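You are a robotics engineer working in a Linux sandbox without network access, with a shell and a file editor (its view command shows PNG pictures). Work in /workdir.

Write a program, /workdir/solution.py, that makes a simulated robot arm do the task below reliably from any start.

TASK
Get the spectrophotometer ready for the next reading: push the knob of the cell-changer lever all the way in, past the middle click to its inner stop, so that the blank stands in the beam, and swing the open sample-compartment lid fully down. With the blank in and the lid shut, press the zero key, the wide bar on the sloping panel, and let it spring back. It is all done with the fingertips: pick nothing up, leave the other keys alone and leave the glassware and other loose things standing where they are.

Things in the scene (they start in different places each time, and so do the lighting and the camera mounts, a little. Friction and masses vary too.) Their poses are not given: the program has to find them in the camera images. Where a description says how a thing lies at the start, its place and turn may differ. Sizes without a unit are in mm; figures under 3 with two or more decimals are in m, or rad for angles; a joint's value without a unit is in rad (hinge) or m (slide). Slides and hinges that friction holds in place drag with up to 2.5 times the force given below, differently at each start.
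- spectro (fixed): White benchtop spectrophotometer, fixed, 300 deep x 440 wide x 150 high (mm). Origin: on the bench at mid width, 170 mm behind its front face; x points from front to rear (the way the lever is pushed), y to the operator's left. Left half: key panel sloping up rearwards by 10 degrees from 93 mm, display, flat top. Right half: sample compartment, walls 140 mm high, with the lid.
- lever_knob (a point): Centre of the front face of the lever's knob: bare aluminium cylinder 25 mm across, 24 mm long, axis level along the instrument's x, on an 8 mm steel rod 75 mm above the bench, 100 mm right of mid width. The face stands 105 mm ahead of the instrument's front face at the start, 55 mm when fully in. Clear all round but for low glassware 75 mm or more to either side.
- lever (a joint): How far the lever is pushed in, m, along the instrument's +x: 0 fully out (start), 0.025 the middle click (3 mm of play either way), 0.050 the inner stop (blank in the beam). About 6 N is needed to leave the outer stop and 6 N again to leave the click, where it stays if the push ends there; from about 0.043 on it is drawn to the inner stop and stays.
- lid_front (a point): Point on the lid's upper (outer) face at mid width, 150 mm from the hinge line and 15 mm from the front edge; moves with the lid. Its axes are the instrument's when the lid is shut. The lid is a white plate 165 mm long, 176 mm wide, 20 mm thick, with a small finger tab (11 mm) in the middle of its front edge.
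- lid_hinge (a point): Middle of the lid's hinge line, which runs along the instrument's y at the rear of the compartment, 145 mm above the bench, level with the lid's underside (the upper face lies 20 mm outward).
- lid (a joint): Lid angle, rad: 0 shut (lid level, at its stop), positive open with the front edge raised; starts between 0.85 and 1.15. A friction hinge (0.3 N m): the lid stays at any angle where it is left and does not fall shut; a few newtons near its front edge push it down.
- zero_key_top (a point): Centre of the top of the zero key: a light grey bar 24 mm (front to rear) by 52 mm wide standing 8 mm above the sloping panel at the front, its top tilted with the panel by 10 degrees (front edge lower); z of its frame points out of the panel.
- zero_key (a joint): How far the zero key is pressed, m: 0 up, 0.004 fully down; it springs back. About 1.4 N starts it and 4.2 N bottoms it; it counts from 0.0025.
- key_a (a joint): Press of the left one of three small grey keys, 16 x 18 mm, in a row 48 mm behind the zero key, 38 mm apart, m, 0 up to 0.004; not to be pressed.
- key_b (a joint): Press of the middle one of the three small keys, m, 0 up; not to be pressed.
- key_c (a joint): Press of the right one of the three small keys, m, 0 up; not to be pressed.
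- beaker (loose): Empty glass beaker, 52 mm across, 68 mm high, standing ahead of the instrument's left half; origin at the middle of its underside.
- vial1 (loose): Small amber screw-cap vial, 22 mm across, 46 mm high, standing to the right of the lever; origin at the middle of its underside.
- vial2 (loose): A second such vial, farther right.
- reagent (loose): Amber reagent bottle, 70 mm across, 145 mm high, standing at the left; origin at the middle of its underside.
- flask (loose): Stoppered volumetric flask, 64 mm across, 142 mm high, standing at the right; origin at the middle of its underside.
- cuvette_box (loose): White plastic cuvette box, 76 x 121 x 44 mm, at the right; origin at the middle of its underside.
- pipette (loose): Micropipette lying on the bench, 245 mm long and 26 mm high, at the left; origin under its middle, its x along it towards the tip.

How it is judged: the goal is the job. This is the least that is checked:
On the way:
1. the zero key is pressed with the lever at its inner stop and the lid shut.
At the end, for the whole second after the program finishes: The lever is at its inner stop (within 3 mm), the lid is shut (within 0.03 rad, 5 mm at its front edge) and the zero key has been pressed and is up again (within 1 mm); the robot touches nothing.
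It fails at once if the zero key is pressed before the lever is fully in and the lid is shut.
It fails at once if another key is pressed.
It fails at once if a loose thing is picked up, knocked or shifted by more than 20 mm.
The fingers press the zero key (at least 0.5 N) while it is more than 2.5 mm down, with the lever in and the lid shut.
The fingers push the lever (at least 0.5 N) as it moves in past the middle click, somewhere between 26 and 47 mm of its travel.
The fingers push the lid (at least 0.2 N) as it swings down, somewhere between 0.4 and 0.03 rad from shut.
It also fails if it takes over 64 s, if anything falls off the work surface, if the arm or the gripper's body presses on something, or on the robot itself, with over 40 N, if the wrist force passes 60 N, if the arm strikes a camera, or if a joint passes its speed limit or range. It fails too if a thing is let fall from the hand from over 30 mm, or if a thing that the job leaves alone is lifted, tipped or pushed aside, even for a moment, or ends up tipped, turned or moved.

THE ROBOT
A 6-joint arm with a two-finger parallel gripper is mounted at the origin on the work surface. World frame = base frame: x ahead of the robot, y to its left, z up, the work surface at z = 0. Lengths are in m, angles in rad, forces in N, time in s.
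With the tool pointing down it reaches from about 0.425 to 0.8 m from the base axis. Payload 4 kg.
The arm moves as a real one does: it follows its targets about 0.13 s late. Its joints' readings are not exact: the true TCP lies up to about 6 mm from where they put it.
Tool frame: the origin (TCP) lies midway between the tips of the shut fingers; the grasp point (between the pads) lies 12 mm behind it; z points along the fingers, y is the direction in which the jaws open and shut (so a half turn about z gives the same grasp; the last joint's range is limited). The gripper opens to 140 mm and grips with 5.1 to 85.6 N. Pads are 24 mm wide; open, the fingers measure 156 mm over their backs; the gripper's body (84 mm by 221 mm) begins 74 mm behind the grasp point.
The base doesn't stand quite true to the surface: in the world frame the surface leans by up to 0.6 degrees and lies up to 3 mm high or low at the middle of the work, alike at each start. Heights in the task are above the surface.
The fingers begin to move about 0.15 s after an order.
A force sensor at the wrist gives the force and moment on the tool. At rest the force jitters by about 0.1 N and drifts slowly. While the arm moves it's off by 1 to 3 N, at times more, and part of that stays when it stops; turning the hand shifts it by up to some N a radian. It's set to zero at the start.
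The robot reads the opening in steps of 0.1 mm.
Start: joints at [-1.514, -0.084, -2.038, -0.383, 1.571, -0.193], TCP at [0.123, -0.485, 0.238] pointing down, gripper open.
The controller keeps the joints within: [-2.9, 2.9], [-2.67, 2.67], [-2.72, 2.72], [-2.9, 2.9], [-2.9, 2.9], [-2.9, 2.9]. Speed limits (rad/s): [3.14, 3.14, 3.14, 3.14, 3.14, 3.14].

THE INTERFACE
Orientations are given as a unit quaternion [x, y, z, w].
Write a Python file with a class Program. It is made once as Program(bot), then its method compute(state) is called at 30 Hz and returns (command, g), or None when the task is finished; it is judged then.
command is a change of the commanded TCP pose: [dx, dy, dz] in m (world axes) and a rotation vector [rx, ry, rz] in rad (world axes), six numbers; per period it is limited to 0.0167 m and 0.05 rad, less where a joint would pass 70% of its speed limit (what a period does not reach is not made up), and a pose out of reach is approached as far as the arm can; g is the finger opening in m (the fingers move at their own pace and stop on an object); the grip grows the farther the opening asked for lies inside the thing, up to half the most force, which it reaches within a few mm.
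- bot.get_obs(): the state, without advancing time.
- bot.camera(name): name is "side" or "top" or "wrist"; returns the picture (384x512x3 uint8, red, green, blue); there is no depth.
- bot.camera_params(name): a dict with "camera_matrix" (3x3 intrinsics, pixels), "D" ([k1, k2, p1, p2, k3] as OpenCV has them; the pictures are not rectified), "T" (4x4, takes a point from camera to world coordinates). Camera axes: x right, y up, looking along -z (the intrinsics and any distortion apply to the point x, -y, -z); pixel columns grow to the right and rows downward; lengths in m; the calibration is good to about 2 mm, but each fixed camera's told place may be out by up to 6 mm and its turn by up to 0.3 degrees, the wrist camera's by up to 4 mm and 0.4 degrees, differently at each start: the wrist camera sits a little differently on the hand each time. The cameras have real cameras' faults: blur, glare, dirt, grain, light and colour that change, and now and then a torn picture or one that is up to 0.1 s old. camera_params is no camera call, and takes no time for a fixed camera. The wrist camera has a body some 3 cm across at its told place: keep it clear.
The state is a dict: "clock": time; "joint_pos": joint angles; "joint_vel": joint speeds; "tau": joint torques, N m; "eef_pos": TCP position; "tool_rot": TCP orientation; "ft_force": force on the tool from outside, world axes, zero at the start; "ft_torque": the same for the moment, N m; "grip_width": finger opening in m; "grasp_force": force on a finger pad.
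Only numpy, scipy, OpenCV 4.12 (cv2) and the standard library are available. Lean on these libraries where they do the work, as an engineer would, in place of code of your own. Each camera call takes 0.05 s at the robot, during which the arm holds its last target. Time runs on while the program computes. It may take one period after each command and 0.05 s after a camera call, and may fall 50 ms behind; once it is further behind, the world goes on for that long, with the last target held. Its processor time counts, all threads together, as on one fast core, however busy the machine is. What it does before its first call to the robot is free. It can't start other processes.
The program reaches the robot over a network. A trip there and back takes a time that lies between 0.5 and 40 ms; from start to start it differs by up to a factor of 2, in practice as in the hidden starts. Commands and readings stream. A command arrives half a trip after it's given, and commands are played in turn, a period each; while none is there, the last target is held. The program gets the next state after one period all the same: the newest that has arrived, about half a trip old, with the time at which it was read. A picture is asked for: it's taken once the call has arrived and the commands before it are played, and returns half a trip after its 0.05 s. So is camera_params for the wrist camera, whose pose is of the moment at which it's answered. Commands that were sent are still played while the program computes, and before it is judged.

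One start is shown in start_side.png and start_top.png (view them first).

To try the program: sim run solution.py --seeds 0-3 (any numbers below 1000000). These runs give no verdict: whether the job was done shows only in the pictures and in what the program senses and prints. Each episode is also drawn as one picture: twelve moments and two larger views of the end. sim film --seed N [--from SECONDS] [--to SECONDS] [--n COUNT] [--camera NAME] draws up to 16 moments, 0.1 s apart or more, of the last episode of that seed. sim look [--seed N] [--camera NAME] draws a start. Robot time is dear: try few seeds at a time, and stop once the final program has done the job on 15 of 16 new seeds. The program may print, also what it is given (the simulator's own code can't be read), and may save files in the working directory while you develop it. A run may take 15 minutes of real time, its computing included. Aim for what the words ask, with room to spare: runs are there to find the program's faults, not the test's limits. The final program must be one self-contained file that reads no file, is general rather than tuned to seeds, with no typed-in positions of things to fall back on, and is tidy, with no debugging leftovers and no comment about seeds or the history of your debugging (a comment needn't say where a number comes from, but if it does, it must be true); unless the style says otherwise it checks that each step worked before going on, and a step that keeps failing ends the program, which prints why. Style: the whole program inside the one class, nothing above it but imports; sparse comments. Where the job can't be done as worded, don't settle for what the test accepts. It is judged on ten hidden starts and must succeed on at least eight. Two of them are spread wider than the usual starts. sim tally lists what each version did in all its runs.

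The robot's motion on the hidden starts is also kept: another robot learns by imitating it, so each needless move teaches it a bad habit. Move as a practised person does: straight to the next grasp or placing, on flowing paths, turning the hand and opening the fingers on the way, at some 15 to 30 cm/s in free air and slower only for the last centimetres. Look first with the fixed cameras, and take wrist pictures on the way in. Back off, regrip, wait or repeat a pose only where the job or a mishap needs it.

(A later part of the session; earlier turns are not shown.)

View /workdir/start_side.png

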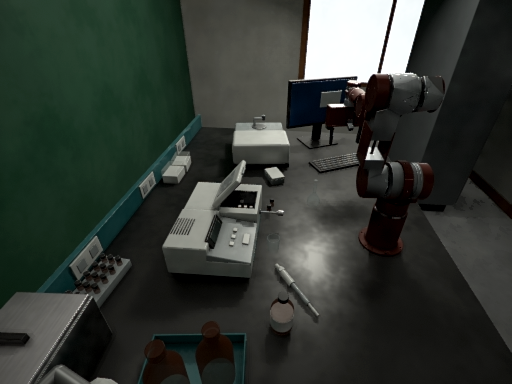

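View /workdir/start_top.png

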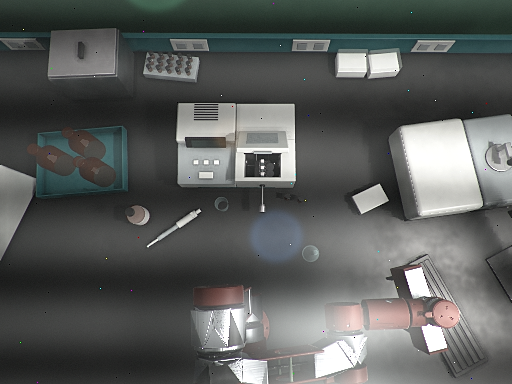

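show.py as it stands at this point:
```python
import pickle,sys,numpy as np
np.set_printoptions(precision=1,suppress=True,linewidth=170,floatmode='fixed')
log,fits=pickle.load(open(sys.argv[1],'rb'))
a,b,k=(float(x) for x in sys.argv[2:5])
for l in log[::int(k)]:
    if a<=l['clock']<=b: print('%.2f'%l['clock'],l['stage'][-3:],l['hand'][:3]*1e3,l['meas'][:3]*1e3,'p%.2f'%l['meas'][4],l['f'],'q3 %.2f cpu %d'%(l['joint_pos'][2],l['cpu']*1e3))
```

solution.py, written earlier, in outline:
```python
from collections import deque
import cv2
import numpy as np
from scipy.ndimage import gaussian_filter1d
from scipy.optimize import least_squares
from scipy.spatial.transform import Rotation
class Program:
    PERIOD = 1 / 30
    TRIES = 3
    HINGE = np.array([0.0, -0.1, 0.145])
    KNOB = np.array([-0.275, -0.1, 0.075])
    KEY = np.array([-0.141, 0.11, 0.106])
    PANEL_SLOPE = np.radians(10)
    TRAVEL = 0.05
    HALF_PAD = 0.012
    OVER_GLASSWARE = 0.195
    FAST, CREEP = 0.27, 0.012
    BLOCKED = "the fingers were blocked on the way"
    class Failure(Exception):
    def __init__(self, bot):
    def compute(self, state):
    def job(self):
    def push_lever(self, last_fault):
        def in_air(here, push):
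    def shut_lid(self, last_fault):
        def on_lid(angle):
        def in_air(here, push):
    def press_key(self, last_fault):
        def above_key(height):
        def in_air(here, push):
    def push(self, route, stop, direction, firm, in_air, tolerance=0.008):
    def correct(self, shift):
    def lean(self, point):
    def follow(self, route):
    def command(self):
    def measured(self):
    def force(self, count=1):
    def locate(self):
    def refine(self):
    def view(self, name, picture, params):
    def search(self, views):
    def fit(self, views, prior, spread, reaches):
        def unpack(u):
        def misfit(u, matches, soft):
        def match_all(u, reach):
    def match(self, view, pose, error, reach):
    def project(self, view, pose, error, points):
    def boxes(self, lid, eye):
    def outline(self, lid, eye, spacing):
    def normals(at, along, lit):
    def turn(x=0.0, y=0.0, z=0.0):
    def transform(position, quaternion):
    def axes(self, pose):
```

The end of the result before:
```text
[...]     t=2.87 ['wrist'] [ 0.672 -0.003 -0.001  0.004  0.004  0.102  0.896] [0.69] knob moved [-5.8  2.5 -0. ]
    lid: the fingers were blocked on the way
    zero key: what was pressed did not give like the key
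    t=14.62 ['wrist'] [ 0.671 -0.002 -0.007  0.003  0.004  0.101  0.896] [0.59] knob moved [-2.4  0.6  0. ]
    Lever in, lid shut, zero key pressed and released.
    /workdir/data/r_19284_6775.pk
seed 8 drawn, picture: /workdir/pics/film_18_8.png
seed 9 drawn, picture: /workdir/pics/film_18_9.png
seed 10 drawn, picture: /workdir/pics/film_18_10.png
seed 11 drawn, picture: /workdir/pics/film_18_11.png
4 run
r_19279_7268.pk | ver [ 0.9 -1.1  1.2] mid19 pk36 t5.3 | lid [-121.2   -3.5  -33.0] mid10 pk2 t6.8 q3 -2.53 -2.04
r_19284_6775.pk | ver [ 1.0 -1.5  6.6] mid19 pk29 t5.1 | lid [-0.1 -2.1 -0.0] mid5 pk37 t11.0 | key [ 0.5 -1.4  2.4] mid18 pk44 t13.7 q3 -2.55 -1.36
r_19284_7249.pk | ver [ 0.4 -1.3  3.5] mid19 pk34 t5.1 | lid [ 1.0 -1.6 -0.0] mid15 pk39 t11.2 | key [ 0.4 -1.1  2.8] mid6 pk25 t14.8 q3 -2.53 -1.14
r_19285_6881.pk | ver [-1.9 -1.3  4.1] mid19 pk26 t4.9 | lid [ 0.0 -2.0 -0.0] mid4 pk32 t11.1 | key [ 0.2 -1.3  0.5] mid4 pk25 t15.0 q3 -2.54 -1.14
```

```bash
cd /workdir; python3 show.py data/r_19284_6775.pk 3.5 5.5 1; echo; python3 show.py data/r_19284_6775.pk 9.9 11.4 1;echo;  python3 show.py data/r_19284_6775.pk 12.9 14.1 1; python3 show.py data/r_19284_7249.pk 4.8 5.4 1;
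```

```bash
cd /workdir; cat > tl.py <<'E'
import pickle,glob,sys,cv2,numpy as np,time
from solution import Program
np.set_printoptions(precision=2,suppress=True,linewidth=220)
P=Program(None)
sets=[]
for f in sorted(glob.glob('data/p*')):
    d=pickle.load(open(f,'rb'));sets.append((f,[P.view(n,d[n][0],d[n+'_p']) for n in('top','side')]))
for f in sorted(glob.glob('data/r_*')): sets.append((f,pickle.load(open(f,'rb'))[1][0][0]))
if __name__=='__main__':
  for f,V in sets:
    r=P.search(V);o=[]
    for a in (.85,.92,1,1.08,1.15):
        r[6]=a;*_,(p,s)=P.fit(V,r,[0.05, 0.05, 0.003, 0.005, 0.005, 0.1, 0.12], (6, 4, 3, 2));o.append(p[6])
    print(f,np.array(o))
E
python3 tl.py
```

```text
3.50 ver [-288.3 -100.0   69.0] [-298.9 -101.8   72.0] p0.04 [2.2 0.5 0.9] q3 -2.55 cpu 0
3.53 ver [-286.2 -100.0   69.0] [-296.6 -101.9   72.0] p0.03 [ 2.4 -0.3  1.1] q3 -2.55 cpu 0
3.57 ver [-284.0 -100.0   69.0] [-294.3 -102.0   72.0] p0.03 [2.2 0.2 0.8] q3 -2.55 cpu 0
3.60 ver [-282.0 -100.0   69.0] [-292.3 -101.9   71.8] p0.02 [1.9 0.3 0.6] q3 -2.55 cpu 0
3.63 ver [-279.9 -100.0   69.0] [-290.4 -101.7   71.5] p0.01 [2.2 1.9 0.1] q3 -2.55 cpu 0
3.67 ver [-277.9 -100.0   69.0] [-288.4 -101.5   71.3] p0.01 [0.9 2.0 0.6] q3 -2.55 cpu 0
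3.70 ver [-275.9 -100.0   69.0] [-286.3 -101.5   71.2] p0.01 [1.1 1.8 0.4] q3 -2.54 cpu 0
3.73 ver [-273.9 -100.0   69.0] [-284.7 -101.6   71.0] p0.00 [-2.1  3.1  3.1] q3 -2.54 cpu 0
3.77 ver [-271.9 -100.0   69.0] [-283.3 -101.7   70.7] p0.00 [-2.8  2.6  3.9] q3 -2.54 cpu 0
3.80 ver [-269.9 -100.0   69.0] [-282.0 -101.8   70.4] p0.00 [-12.2   6.9  12.2] q3 -2.53 cpu 0
3.83 ver [-267.9 -100.0   69.0] [-280.8 -102.0   70.0] p0.00 [-12.9   5.5  12.5] q3 -2.53 cpu 0
3.87 ver [-265.9 -100.0   69.0] [-278.7 -102.0   70.0] p0.00 [-10.6   5.4   9.3] q3 -2.52 cpu 0
3.90 ver [-263.9 -100.0   69.0] [-276.7 -102.0   70.0] p0.00 [-9.0  4.4  6.6] q3 -2.52 cpu 0
3.93 ver [-261.9 -100.0   69.0] [-274.5 -101.9   70.0] p0.00 [-7.9  3.5  5.5] q3 -2.51 cpu 0
3.97 ver [-259.9 -100.0   69.0] [-272.2 -101.9   70.0] p0.00 [-5.5  2.9  3.7] q3 -2.50 cpu 0
4.00 ver [-257.9 -100.0   69.0] [-270.0 -101.9   70.0] p-0.00 [-3.9  1.7  2.2] q3 -2.50 cpu 0
4.03 ver [-255.9 -100.0   69.0] [-267.9 -101.9   69.9] p-0.00 [-2.6  1.0  0.4] q3 -2.49 cpu 0
4.07 ver [-253.9 -100.0   69.0] [-265.6 -101.9   70.0] p-0.00 [-0.9 -0.8 -2.2] q3 -2.48 cpu 0
4.10 ver [-252.0 -100.0   69.0] [-263.5 -101.9   70.0] p-0.00 [-1.0 -1.0 -2.4] q3 -2.48 cpu 0
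4.13 ver [-250.1 -100.0   69.0] [-261.5 -101.9   69.9] p-0.00 [-2.2 -1.0 -3.5] q3 -2.47 cpu 0
4.17 ver [-248.4 -100.0   69.0] [-259.4 -101.9   69.9] p-0.00 [-1.9 -0.9 -2.9] q3 -2.46 cpu 0
4.20 ver [-246.8 -100.0   69.0] [-257.4 -101.9   69.9] p-0.00 [-2.2 -0.6 -3.5] q3 -2.46 cpu 0
4.23 ver [-245.4 -100.0   69.0] [-255.7 -101.9   69.8] p-0.00 [-11.3   4.7   8.1] q3 -2.45 cpu 0
4.27 ver [-244.2 -100.0   69.0] [-254.1 -101.9   69.8] p-0.00 [-13.3   4.1   8.6] q3 -2.45 cpu 0
4.30 ver [-243.2 -100.0   69.0] [-252.2 -101.9   69.8] p-0.00 [-11.0   3.4   5.9] q3 -2.44 cpu 0
4.33 ver [-242.4 -100.0   69.0] [-250.5 -101.9   69.7] p-0.00 [-9.8  2.1  5.9] q3 -2.43 cpu 0
4.37 ver [-241.8 -100.0   69.0] [-248.8 -101.9   69.7] p-0.00 [-7.3  1.9  4.5] q3 -2.43 cpu 0
4.40 ver [-241.3 -100.0   69.0] [-247.3 -101.9   69.7] p-0.00 [-6.9  1.9  4.0] q3 -2.42 cpu 0
4.43 ver [-240.8 -100.0   69.0] [-246.0 -101.9   69.7] p-0.00 [-5.7  1.7  2.4] q3 -2.42 cpu 0
4.47 ver [-240.4 -100.0   69.0] [-244.9 -101.9   69.7] p-0.00 [-5.4  1.3  1.9] q3 -2.42 cpu 0
4.50 ver [-240.0 -100.0   69.0] [-244.0 -101.9   69.7] p-0.00 [-4.8  0.1  1.1] q3 -2.41 cpu 0
4.53 ver [-239.6 -100.0   69.0] [-243.2 -101.9   69.7] p-0.00 [-4.2  0.5  0.6] q3 -2.41 cpu 0
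4.57 ver [-239.2 -100.0   69.0] [-242.5 -101.9   69.7] p-0.00 [-3.8  0.0 -0.1] q3 -2.41 cpu 1
4.60 ver [-238.8 -100.0   69.0] [-242.0 -101.9   69.7] p-0.00 [-3.6  0.4 -0.3] q3 -2.41 cpu 0
4.63 ver [-238.4 -100.0   69.0] [-241.5 -101.8   69.7] p-0.00 [-3.4 -0.2 -0.4] q3 -2.41 cpu 0
4.67 ver [-238.0 -100.0   69.0] [-241.0 -101.9   69.7] p-0.00 [-3.0 -0.2 -1.0] q3 -2.41 cpu 0
4.70 ver [-237.6 -100.0   69.0] [-240.6 -101.8   69.7] p-0.00 [-2.9 -0.7 -1.5] q3 -2.40 cpu 0
4.73 ver [-237.2 -100.0   69.0] [-240.2 -101.8   69.7] p-0.00 [-2.6 -0.7 -1.5] q3 -2.40 cpu 0
4.77 ver [-236.8 -100.0   69.0] [-239.7 -101.9   69.7] p-0.00 [-2.4 -0.7 -2.2] q3 -2.40 cpu 0
4.80 ver [-236.4 -100.0   69.0] [-239.2 -101.8   69.8] p-0.00 [-1.4 -1.2 -1.7] q3 -2.40 cpu 0
4.83 ver [-236.0 -100.0   69.0] [-238.4 -101.6   70.0] p-0.00 [-1.0 -0.7 -2.3] q3 -2.40 cpu 0
4.87 ver [-235.6 -100.0   69.0] [-237.8 -101.5   70.1] p-0.00 [-1.0 -0.8 -1.7] q3 -2.40 cpu 0
4.90 ver [-235.2 -100.0   69.0] [-237.4 -101.5   70.1] p-0.00 [-1.3 -0.5 -1.9] q3 -2.40 cpu 0
4.93 ver [-234.8 -100.0   69.0] [-237.0 -101.5   70.1] p-0.00 [-1.1 -1.0 -1.9] q3 -2.39 cpu 0
4.97 ver [-234.4 -100.0   69.0] [-236.6 -101.5   70.1] p-0.00 [-0.8 -1.3 -1.9] q3 -2.39 cpu 0
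5.00 ver [-234.0 -100.0   69.0] [-236.3 -101.5   70.1] p-0.00 [-1.2 -1.7 -2.1] q3 -2.39 cpu 0
5.03 ver [-233.6 -100.0   69.0] [-236.0 -101.5   70.0] p-0.00 [-4.3  0.2  1.1] q3 -2.39 cpu 0
5.07 lid [-237.0 -100.0   69.0] [-236.0 -101.5   70.0] p-0.00 [-10.4   2.8   7.0] q3 -2.39 cpu 0
5.10 lid [-237.1 -100.0   69.1] [-235.9 -101.6   69.9] p-0.00 [-16.4   4.9  13.5] q3 -2.39 cpu 0
5.13 lid [-235.8 -101.6   69.9] [-235.8 -101.6   69.9] p-0.00 [-20.9   7.5  18.2] q3 -2.39 cpu 0
5.17 lid [-235.8 -101.6   70.1] [-235.8 -101.6   69.9] p-0.00 [-19.4   6.5  17.7] q3 -2.39 cpu 0
5.20 lid [-235.8 -101.6   70.4] [-235.9 -101.5   69.9] p-0.00 [-10.3   2.7   9.2] q3 -2.39 cpu 0
5.23 lid [-235.8 -101.6   70.9] [-236.0 -101.5   70.0] p-0.00 [-2.8 -0.6  0.6] q3 -2.39 cpu 0
5.27 lid [-235.8 -101.6   71.9] [-236.0 -101.5   70.1] p-0.00 [-1.3 -0.8 -1.6] q3 -2.39 cpu 0
5.30 lid [-235.8 -101.6   73.5] [-236.0 -101.5   70.1] p-0.00 [-0.9 -0.2 -2.4] q3 -2.39 cpu 0
5.33 lid [-235.8 -101.6   75.6] [-236.0 -101.4   70.2] p-0.00 [-0.7 -0.1 -2.6] q3 -2.39 cpu 0
5.37 lid [-235.8 -101.6   78.5] [-236.0 -101.4   70.5] p-0.00 [-0.4  0.6 -2.3] q3 -2.39 cpu 0
5.40 lid [-235.8 -101.6   81.9] [-236.0 -101.3   71.1] p-0.00 [ 0.2  0.7 -2.1] q3 -2.39 cpu 0
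5.43 lid [-235.8 -101.6   85.9] [-236.0 -101.2   72.1] p-0.00 [ 0.2  1.1 -2.0] q3 -2.39 cpu 0
5.47 lid [-235.8 -101.6   90.4] [-236.0 -101.3   73.6] p-0.00 [ 0.5  1.3 -2.7] q3 -2.39 cpu 0
5.50 lid [-235.8 -101.6   95.1] [-236.0 -101.3   75.8] p-0.00 [ 1.3  1.2 -2.3] q3 -2.39 cpu 0

9.90 lid [-127.4 -100.0  168.6] [-126.7 -100.8  172.0] p-0.01 [0.3 3.7 4.0] q3 -1.93 cpu 0
9.93 lid [-127.5 -100.0  168.2] [-126.8 -100.8  171.6] p-0.01 [0.3 4.1 4.2] q3 -1.93 cpu 0
9.97 lid [-127.6 -100.0  167.8] [-126.9 -100.8  171.2] p-0.01 [0.6 4.2 4.2] q3 -1.93 cpu 0
10.00 lid [-127.6 -100.0  167.4] [-127.0 -100.9  170.8] p-0.01 [1.0 4.4 3.7] q3 -1.93 cpu 0
10.03 lid [-127.7 -100.0  167.0] [-127.1 -100.9  170.4] p-0.01 [0.9 4.1 4.0] q3 -1.93 cpu 0
10.07 lid [-127.7 -100.0  166.6] [-127.2 -100.9  170.0] p-0.01 [1.2 4.1 4.1] q3 -1.93 cpu 0
10.10 lid [-127.8 -100.0  166.2] [-127.2 -100.9  169.6] p-0.01 [1.8 4.7 3.9] q3 -1.94 cpu 0
10.13 lid [-127.9 -100.0  165.8] [-127.3 -101.0  169.1] p-0.01 [1.8 4.5 3.8] q3 -1.94 cpu 0
10.17 lid [-127.9 -100.0  165.4] [-127.4 -101.0  168.8] p-0.01 [1.5 4.0 4.1] q3 -1.94 cpu 0
10.20 lid [-127.9 -100.0  165.0] [-127.5 -101.0  168.4] p-0.01 [1.4 4.0 3.6] q3 -1.94 cpu 0
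10.23 lid [-128.0 -100.0  164.6] [-127.6 -101.1  167.9] p-0.01 [2.0 3.8 3.7] q3 -1.94 cpu 0
10.27 lid [-128.0 -100.0  164.2] [-127.6 -101.1  167.5] p-0.01 [2.0 3.9 4.0] q3 -1.94 cpu 0
10.30 lid [-128.0 -100.0  163.8] [-127.7 -101.1  167.1] p-0.01 [1.7 3.8 3.8] q3 -1.94 cpu 0
10.33 lid [-128.0 -100.0  163.4] [-127.8 -101.2  166.7] p-0.01 [1.4 4.3 3.4] q3 -1.94 cpu 0
10.37 lid [-128.0 -100.0  163.0] [-127.9 -101.2  166.3] p-0.01 [1.3 4.3 3.0] q3 -1.94 cpu 0
10.40 lid [-128.0 -100.0  162.6] [-127.9 -101.2  165.9] p-0.00 [1.3 4.1 3.8] q3 -1.94 cpu 0
10.43 lid [-128.0 -100.0  162.2] [-128.0 -101.3  165.4] p-0.00 [1.0 4.6 4.0] q3 -1.94 cpu 0
10.47 lid [-128.0 -100.0  161.8] [-128.1 -101.3  165.0] p-0.00 [1.4 4.4 3.5] q3 -1.94 cpu 0
10.50 lid [-128.0 -100.0  161.4] [-128.1 -101.4  164.6] p-0.00 [1.2 4.2 3.6] q3 -1.94 cpu 0
10.53 lid [-128.0 -100.0  161.0] [-128.2 -101.4  164.2] p-0.00 [1.0 4.4 3.7] q3 -1.94 cpu 0
10.57 lid [-128.0 -100.0  160.6] [-128.2 -101.4  163.7] p-0.00 [0.8 4.2 3.6] q3 -1.95 cpu 0
10.60 lid [-128.0 -100.0  160.2] [-128.3 -101.5  163.3] p-0.00 [0.3 3.6 3.9] q3 -1.95 cpu 0
10.63 lid [-128.0 -100.0  159.8] [-128.3 -101.5  162.9] p-0.00 [0.1 3.7 3.9] q3 -1.95 cpu 0
10.67 lid [-128.0 -100.0  159.4] [-128.3 -101.6  162.5] p-0.00 [-0.2  3.8  4.2] q3 -1.95 cpu 0
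10.70 lid [-128.0 -100.0  159.0] [-128.4 -101.6  162.1] p-0.00 [-0.4  3.7  4.2] q3 -1.95 cpu 0
10.73 lid [-128.0 -100.0  158.6] [-128.4 -101.7  161.7] p-0.00 [-0.3  3.3  3.7] q3 -1.95 cpu 0
10.77 lid [-128.0 -100.0  158.2] [-128.4 -101.7  161.3] p-0.00 [-0.7  3.3  3.8] q3 -1.95 cpu 0
10.80 lid [-128.0 -100.0  157.8] [-128.4 -101.8  160.9] p-0.00 [-0.9  3.4  4.0] q3 -1.95 cpu 0
10.83 lid [-128.0 -100.0  157.4] [-128.4 -101.8  160.5] p-0.00 [-0.9  3.2  4.0] q3 -1.95 cpu 0
10.87 lid [-128.0 -100.0  157.0] [-128.4 -101.8  160.1] p-0.00 [-1.1  3.1  4.0] q3 -1.95 cpu 0
10.90 lid [-128.0 -100.0  156.6] [-128.4 -101.9  159.7] p-0.00 [-1.0  3.4  3.7] q3 -1.95 cpu 0
10.93 lid [-128.0 -100.0  156.2] [-128.4 -101.9  159.5] p-0.00 [-6.4  5.7 11.2] q3 -1.95 cpu 0
10.97 lid [-128.0 -100.0  155.8] [-128.1 -102.0  159.6] p-0.00 [-2.1  3.5  7.2] q3 -1.95 cpu 0
11.00 lid [-128.0 -100.0  155.4] [-128.1 -102.1  159.5] p-0.01 [-9.4  7.0 13.8] q3 -1.95 cpu 0
11.03 key [-128.0 -100.0  160.4] [-128.1 -102.1  160.8] p-0.01 [-14.8   9.6  20.9] q3 -1.95 cpu 0
11.07 key [-128.0 -100.0  160.6] [-128.1 -102.1  161.9] p-0.01 [-17.0  10.1  21.8] q3 -1.95 cpu 0
11.10 key [-128.0 -100.0  160.9] [-128.0 -102.1  162.6] p-0.01 [-22.4  12.7  27.7] q3 -1.95 cpu 0
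11.13 key [-128.0 -100.0  161.4] [-128.0 -102.1  163.2] p-0.01 [-20.7  11.8  25.9] q3 -1.95 cpu 0
11.17 key [-128.0 -100.0  162.4] [-128.1 -102.1  163.7] p-0.01 [-13.8   8.8  19.1] q3 -1.95 cpu 0
11.20 key [-128.0  -99.9  163.9] [-128.1 -102.1  164.0] p-0.01 [-10.5   7.7  16.1] q3 -1.95 cpu 0
11.23 key [-128.0  -99.7  165.9] [-128.1 -102.1  164.3] p-0.01 [-9.8  7.0 15.5] q3 -1.95 cpu 0
11.27 key [-128.1  -99.1  168.5] [-128.1 -102.0  164.5] p-0.01 [-9.4  6.8 15.2] q3 -1.95 cpu 0
11.30 key [-128.2  -98.1  171.4] [-128.1 -102.0  164.7] p-0.01 [-6.8  5.7 13.1] q3 -1.95 cpu 0
11.33 key [-128.5  -96.3  174.4] [-128.2 -102.0  164.9] p-0.00 [0.4 2.8 5.5] q3 -1.95 cpu 0
11.37 key [-128.8  -93.6  177.3] [-128.7 -102.0  165.1] p-0.00 [3.0 0.8 0.2] q3 -1.95 cpu 0
11.40 key [-129.3  -89.8  179.8] [-129.7 -101.7  165.4] p-0.00 [ 1.3  0.5 -1.3] q3 -1.95 cpu 0

12.90 key [-141.3  110.0  107.8] [-141.6  108.7  113.9] p-0.18 [1.0 0.7 0.3] q3 -2.32 cpu 0
12.93 key [-141.2  110.0  107.4] [-141.4  108.7  113.0] p-0.18 [1.0 0.8 0.5] q3 -2.32 cpu 0
12.97 key [-141.2  110.0  107.0] [-141.2  108.7  112.1] p-0.18 [1.5 1.1 0.1] q3 -2.32 cpu 0
13.00 key [-141.1  110.0  106.6] [-141.1  108.7  111.4] p-0.18 [0.8 0.6 0.6] q3 -2.32 cpu 0
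13.03 key [-141.0  110.0  106.2] [-141.0  108.7  110.7] p-0.18 [1.2 0.4 0.5] q3 -2.32 cpu 0
13.07 key [-141.0  110.0  105.9] [-141.0  108.7  110.1] p-0.18 [0.8 0.9 0.5] q3 -2.32 cpu 0
13.10 key [-140.9  110.0  105.6] [-140.9  108.7  109.5] p-0.18 [1.2 0.6 0.8] q3 -2.32 cpu 0
13.13 key [-140.9  110.0  105.2] [-140.9  108.7  109.0] p-0.18 [0.8 0.9 0.8] q3 -2.32 cpu 0
13.17 key [-140.8  110.0  104.9] [-140.8  108.7  108.6] p-0.18 [0.1 0.9 2.2] q3 -2.32 cpu 0
13.20 key [-140.7  110.0  104.6] [-140.7  108.7  108.3] p-0.18 [0.1 0.9 2.0] q3 -2.32 cpu 0
13.23 key [-140.7  110.0  104.2] [-140.6  108.7  107.9] p-0.18 [-0.4  1.1  2.2] q3 -2.32 cpu 0
13.27 key [-140.6  110.0  103.9] [-140.6  108.7  107.5] p-0.18 [-0.4  0.9  2.8] q3 -2.32 cpu 0
13.30 key [-140.6  110.0  103.6] [-140.6  108.7  107.1] p-0.18 [-0.5  0.9  2.9] q3 -2.32 cpu 0
13.33 key [-140.5  110.0  103.3] [-140.5  108.7  106.8] p-0.18 [-0.2  1.2  2.9] q3 -2.32 cpu 0
13.37 key [-140.5  110.0  102.9] [-140.4  108.7  106.5] p-0.18 [-0.4  1.1  3.0] q3 -2.32 cpu 0
13.40 key [-140.4  110.0  102.6] [-140.4  108.7  106.1] p-0.18 [-0.4  1.1  3.3] q3 -2.32 cpu 0
13.43 key [-140.3  110.0  102.3] [-140.3  108.7  105.7] p-0.18 [-0.2  1.0  3.5] q3 -2.32 cpu 0
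13.47 key [-140.3  110.0  101.9] [-140.2  108.7  105.4] p-0.18 [-0.8  1.3  3.9] q3 -2.32 cpu 0
13.50 key [-140.2  110.0  101.6] [-140.2  108.7  105.0] p-0.18 [-0.7  0.7  4.6] q3 -2.32 cpu 0
13.53 key [-140.2  110.0  101.3] [-140.1  108.7  104.8] p-0.18 [-6.5  1.2 10.2] q3 -2.32 cpu 0
13.57 key [-140.1  110.0  101.0] [-140.0  108.7  104.8] p-0.18 [-10.9   1.3  14.4] q3 -2.32 cpu 0
13.60 key [-140.1  110.0  100.6] [-140.0  108.7  104.6] p-0.18 [-16.5   1.8  19.4] q3 -2.32 cpu 0
13.63 key [-140.9  110.0  105.5] [-139.9  108.7  104.6] p-0.18 [-21.0   1.6  23.6] q3 -2.32 cpu 0
13.67 key [-140.9  110.0  105.6] [-139.9  108.7  104.5] p-0.18 [-25.7   2.0  28.0] q3 -2.32 cpu 0
13.70 key [-141.0  110.0  105.9] [-139.8  108.6  104.4] p-0.18 [-30.3   2.1  32.4] q3 -2.32 cpu 0
13.73 key [-141.1  110.0  106.5] [-139.9  108.6  104.4] p-0.18 [-27.6   2.2  31.2] q3 -2.32 cpu 0
13.77 key [-141.3  110.0  107.5] [-140.1  108.7  104.8] p-0.18 [-10.6   1.7  12.4] q3 -2.32 cpu 0
13.80 key [-141.5  110.0  109.0] [-140.2  108.7  105.3] p-0.18 [-0.7  1.4  3.5] q3 -2.32 cpu 0
13.83 key [-141.9  110.0  111.1] [-140.4  108.7  106.2] p-0.18 [-1.8  0.7  3.8] q3 -2.32 cpu 0
13.87 key [-142.4  110.0  113.9] [-140.5  108.7  107.0] p-0.18 [-0.8  0.4  3.0] q3 -2.32 cpu 0
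13.90 key [-143.0  110.0  117.3] [-140.6  108.7  107.6] p-0.18 [1.2 0.7 1.9] q3 -2.32 cpu 0
13.93 key [-143.7  110.0  121.2] [-140.8  108.7  108.6] p-0.18 [2.0 0.9 1.6] q3 -2.32 cpu 0
13.97 key [-144.4  110.0  125.4] [-141.3  108.9  109.8] p-0.18 [ 2.9  1.8 -0.3] q3 -2.32 cpu 0
14.00 key [-145.2  110.0  129.8] [-142.3  109.1  111.2] p-0.18 [ 1.8  1.3 -0.4] q3 -2.32 cpu 0
14.03 key [-145.9  110.0  134.0] [-143.3  109.1  113.3] p-0.18 [ 0.9  2.1 -0.4] q3 -2.32 cpu 0
14.07 key [-146.6  110.0  138.0] [-143.9  109.1  116.4] p-0.18 [0.3 1.3 0.5] q3 -2.32 cpu 0
14.10 key [-147.3  110.0  141.5] [-144.4  109.1  120.3] p-0.18 [ 0.2  1.8 -0.3] q3 -2.32 cpu 0
4.82 ver [-237.8 -100.0   69.0] [-239.7 -101.2   69.9] p-0.00 [-0.6 -1.8 -1.5] q3 -2.34 cpu 0
4.85 ver [-237.4 -100.0   69.0] [-239.3 -101.2   69.8] p-0.00 [-1.3 -1.7 -0.5] q3 -2.34 cpu 0
4.88 ver [-237.0 -100.0   69.0] [-239.0 -101.2   69.8] p-0.00 [-1.9 -1.6 -1.2] q3 -2.34 cpu 0
4.92 ver [-236.6 -100.0   69.0] [-238.6 -101.2   69.8] p-0.00 [-2.1 -1.9 -0.5] q3 -2.34 cpu 0
4.95 ver [-236.2 -100.0   69.0] [-238.2 -101.2   69.8] p-0.00 [-1.4 -1.7 -1.4] q3 -2.33 cpu 0
4.98 ver [-235.8 -100.0   69.0] [-237.8 -101.2   69.9] p-0.00 [-2.0 -1.9 -1.5] q3 -2.33 cpu 0
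5.02 ver [-235.4 -100.0   69.0] [-237.4 -101.2   69.8] p-0.00 [-2.0 -2.1 -1.6] q3 -2.33 cpu 0
5.05 ver [-235.0 -100.0   69.0] [-237.0 -101.2   69.8] p-0.00 [-1.7 -2.3 -1.6] q3 -2.33 cpu 0
5.08 ver [-234.6 -100.0   69.0] [-236.7 -101.2   69.7] p-0.00 [-6.2 -1.5  1.9] q3 -2.33 cpu 0
5.12 lid [-237.7 -100.0   69.0] [-236.6 -101.3   69.7] p-0.00 [-13.1  -1.5   8.3] q3 -2.33 cpu 0
5.15 lid [-237.8 -100.0   69.1] [-236.6 -101.3   69.6] p-0.00 [-20.2  -1.3  15.5] q3 -2.33 cpu 0
5.18 lid [-236.5 -101.3   69.7] [-236.5 -101.3   69.6] p-0.00 [-26.3  -0.5  21.1] q3 -2.33 cpu 1
5.22 lid [-236.5 -101.3   69.8] [-236.5 -101.3   69.6] p-0.00 [-24.6  -0.9  20.3] q3 -2.33 cpu 0
5.25 lid [-236.5 -101.3   70.1] [-236.6 -101.3   69.7] p-0.00 [-15.4  -1.6  12.8] q3 -2.33 cpu 0
5.28 lid [-236.5 -101.3   70.7] [-236.7 -101.3   69.8] p-0.00 [-6.0 -2.3  3.6] q3 -2.33 cpu 0
5.32 lid [-236.5 -101.3   71.7] [-236.7 -101.3   69.8] p-0.00 [-4.0 -1.9  0.3] q3 -2.33 cpu 0
5.35 lid [-236.5 -101.3   73.2] [-236.7 -101.3   69.8] p-0.00 [-2.9 -1.5 -1.3] q3 -2.33 cpu 0
5.38 lid [-236.5 -101.3   75.4] [-236.8 -101.3   69.9] p-0.00 [-0.9 -1.6 -2.5] q3 -2.33 cpu 0
```

```text
data/p00_84699.pk [1.1 1.1 1.1 1.1 1.1]
data/p01_84902.pk [0.94 0.94 0.94 0.94 0.94]
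data/p02_3561.pk [1.03 1.03 1.03 1.03 1.04]
data/p03_4121.pk [1.02 1.02 1.02 1.02 1.02]
data/p04_4168.pk [0.86 0.86 0.86 1.08 1.05]
data/p05_4174.pk [0.89 0.89 0.89 0.89 1.01]
data/p06_8843.pk [0.94 0.95 1.15 1.15 1.15]
data/p07_9291.pk [0.95 0.95 0.95 0.95 0.95]
data/p08_9337.pk [0.85 1.06 1.11 1.11 1.11]
data/p09_9637.pk [1.07 1.07 1.07 1.07 1.07]
data/p10_12954.pk [1. 1. 1. 1. 1.]
data/p11_13376.pk [0.89 0.89 0.89 0.89 0.89]
data/r_19073_7088.pk [1.1 1.1 1.1 1.1 1.1]
data/r_19279_7268.pk [0.85 0.87 0.99 1.11 1.11]
data/r_19284_6775.pk [0.89 0.89 0.9  0.9  1.16]
data/r_19284_7249.pk [1. 1. 1. 1. 1.]
data/r_19285_6881.pk [1.07 1.07 1.07 1.07 1.07]
```

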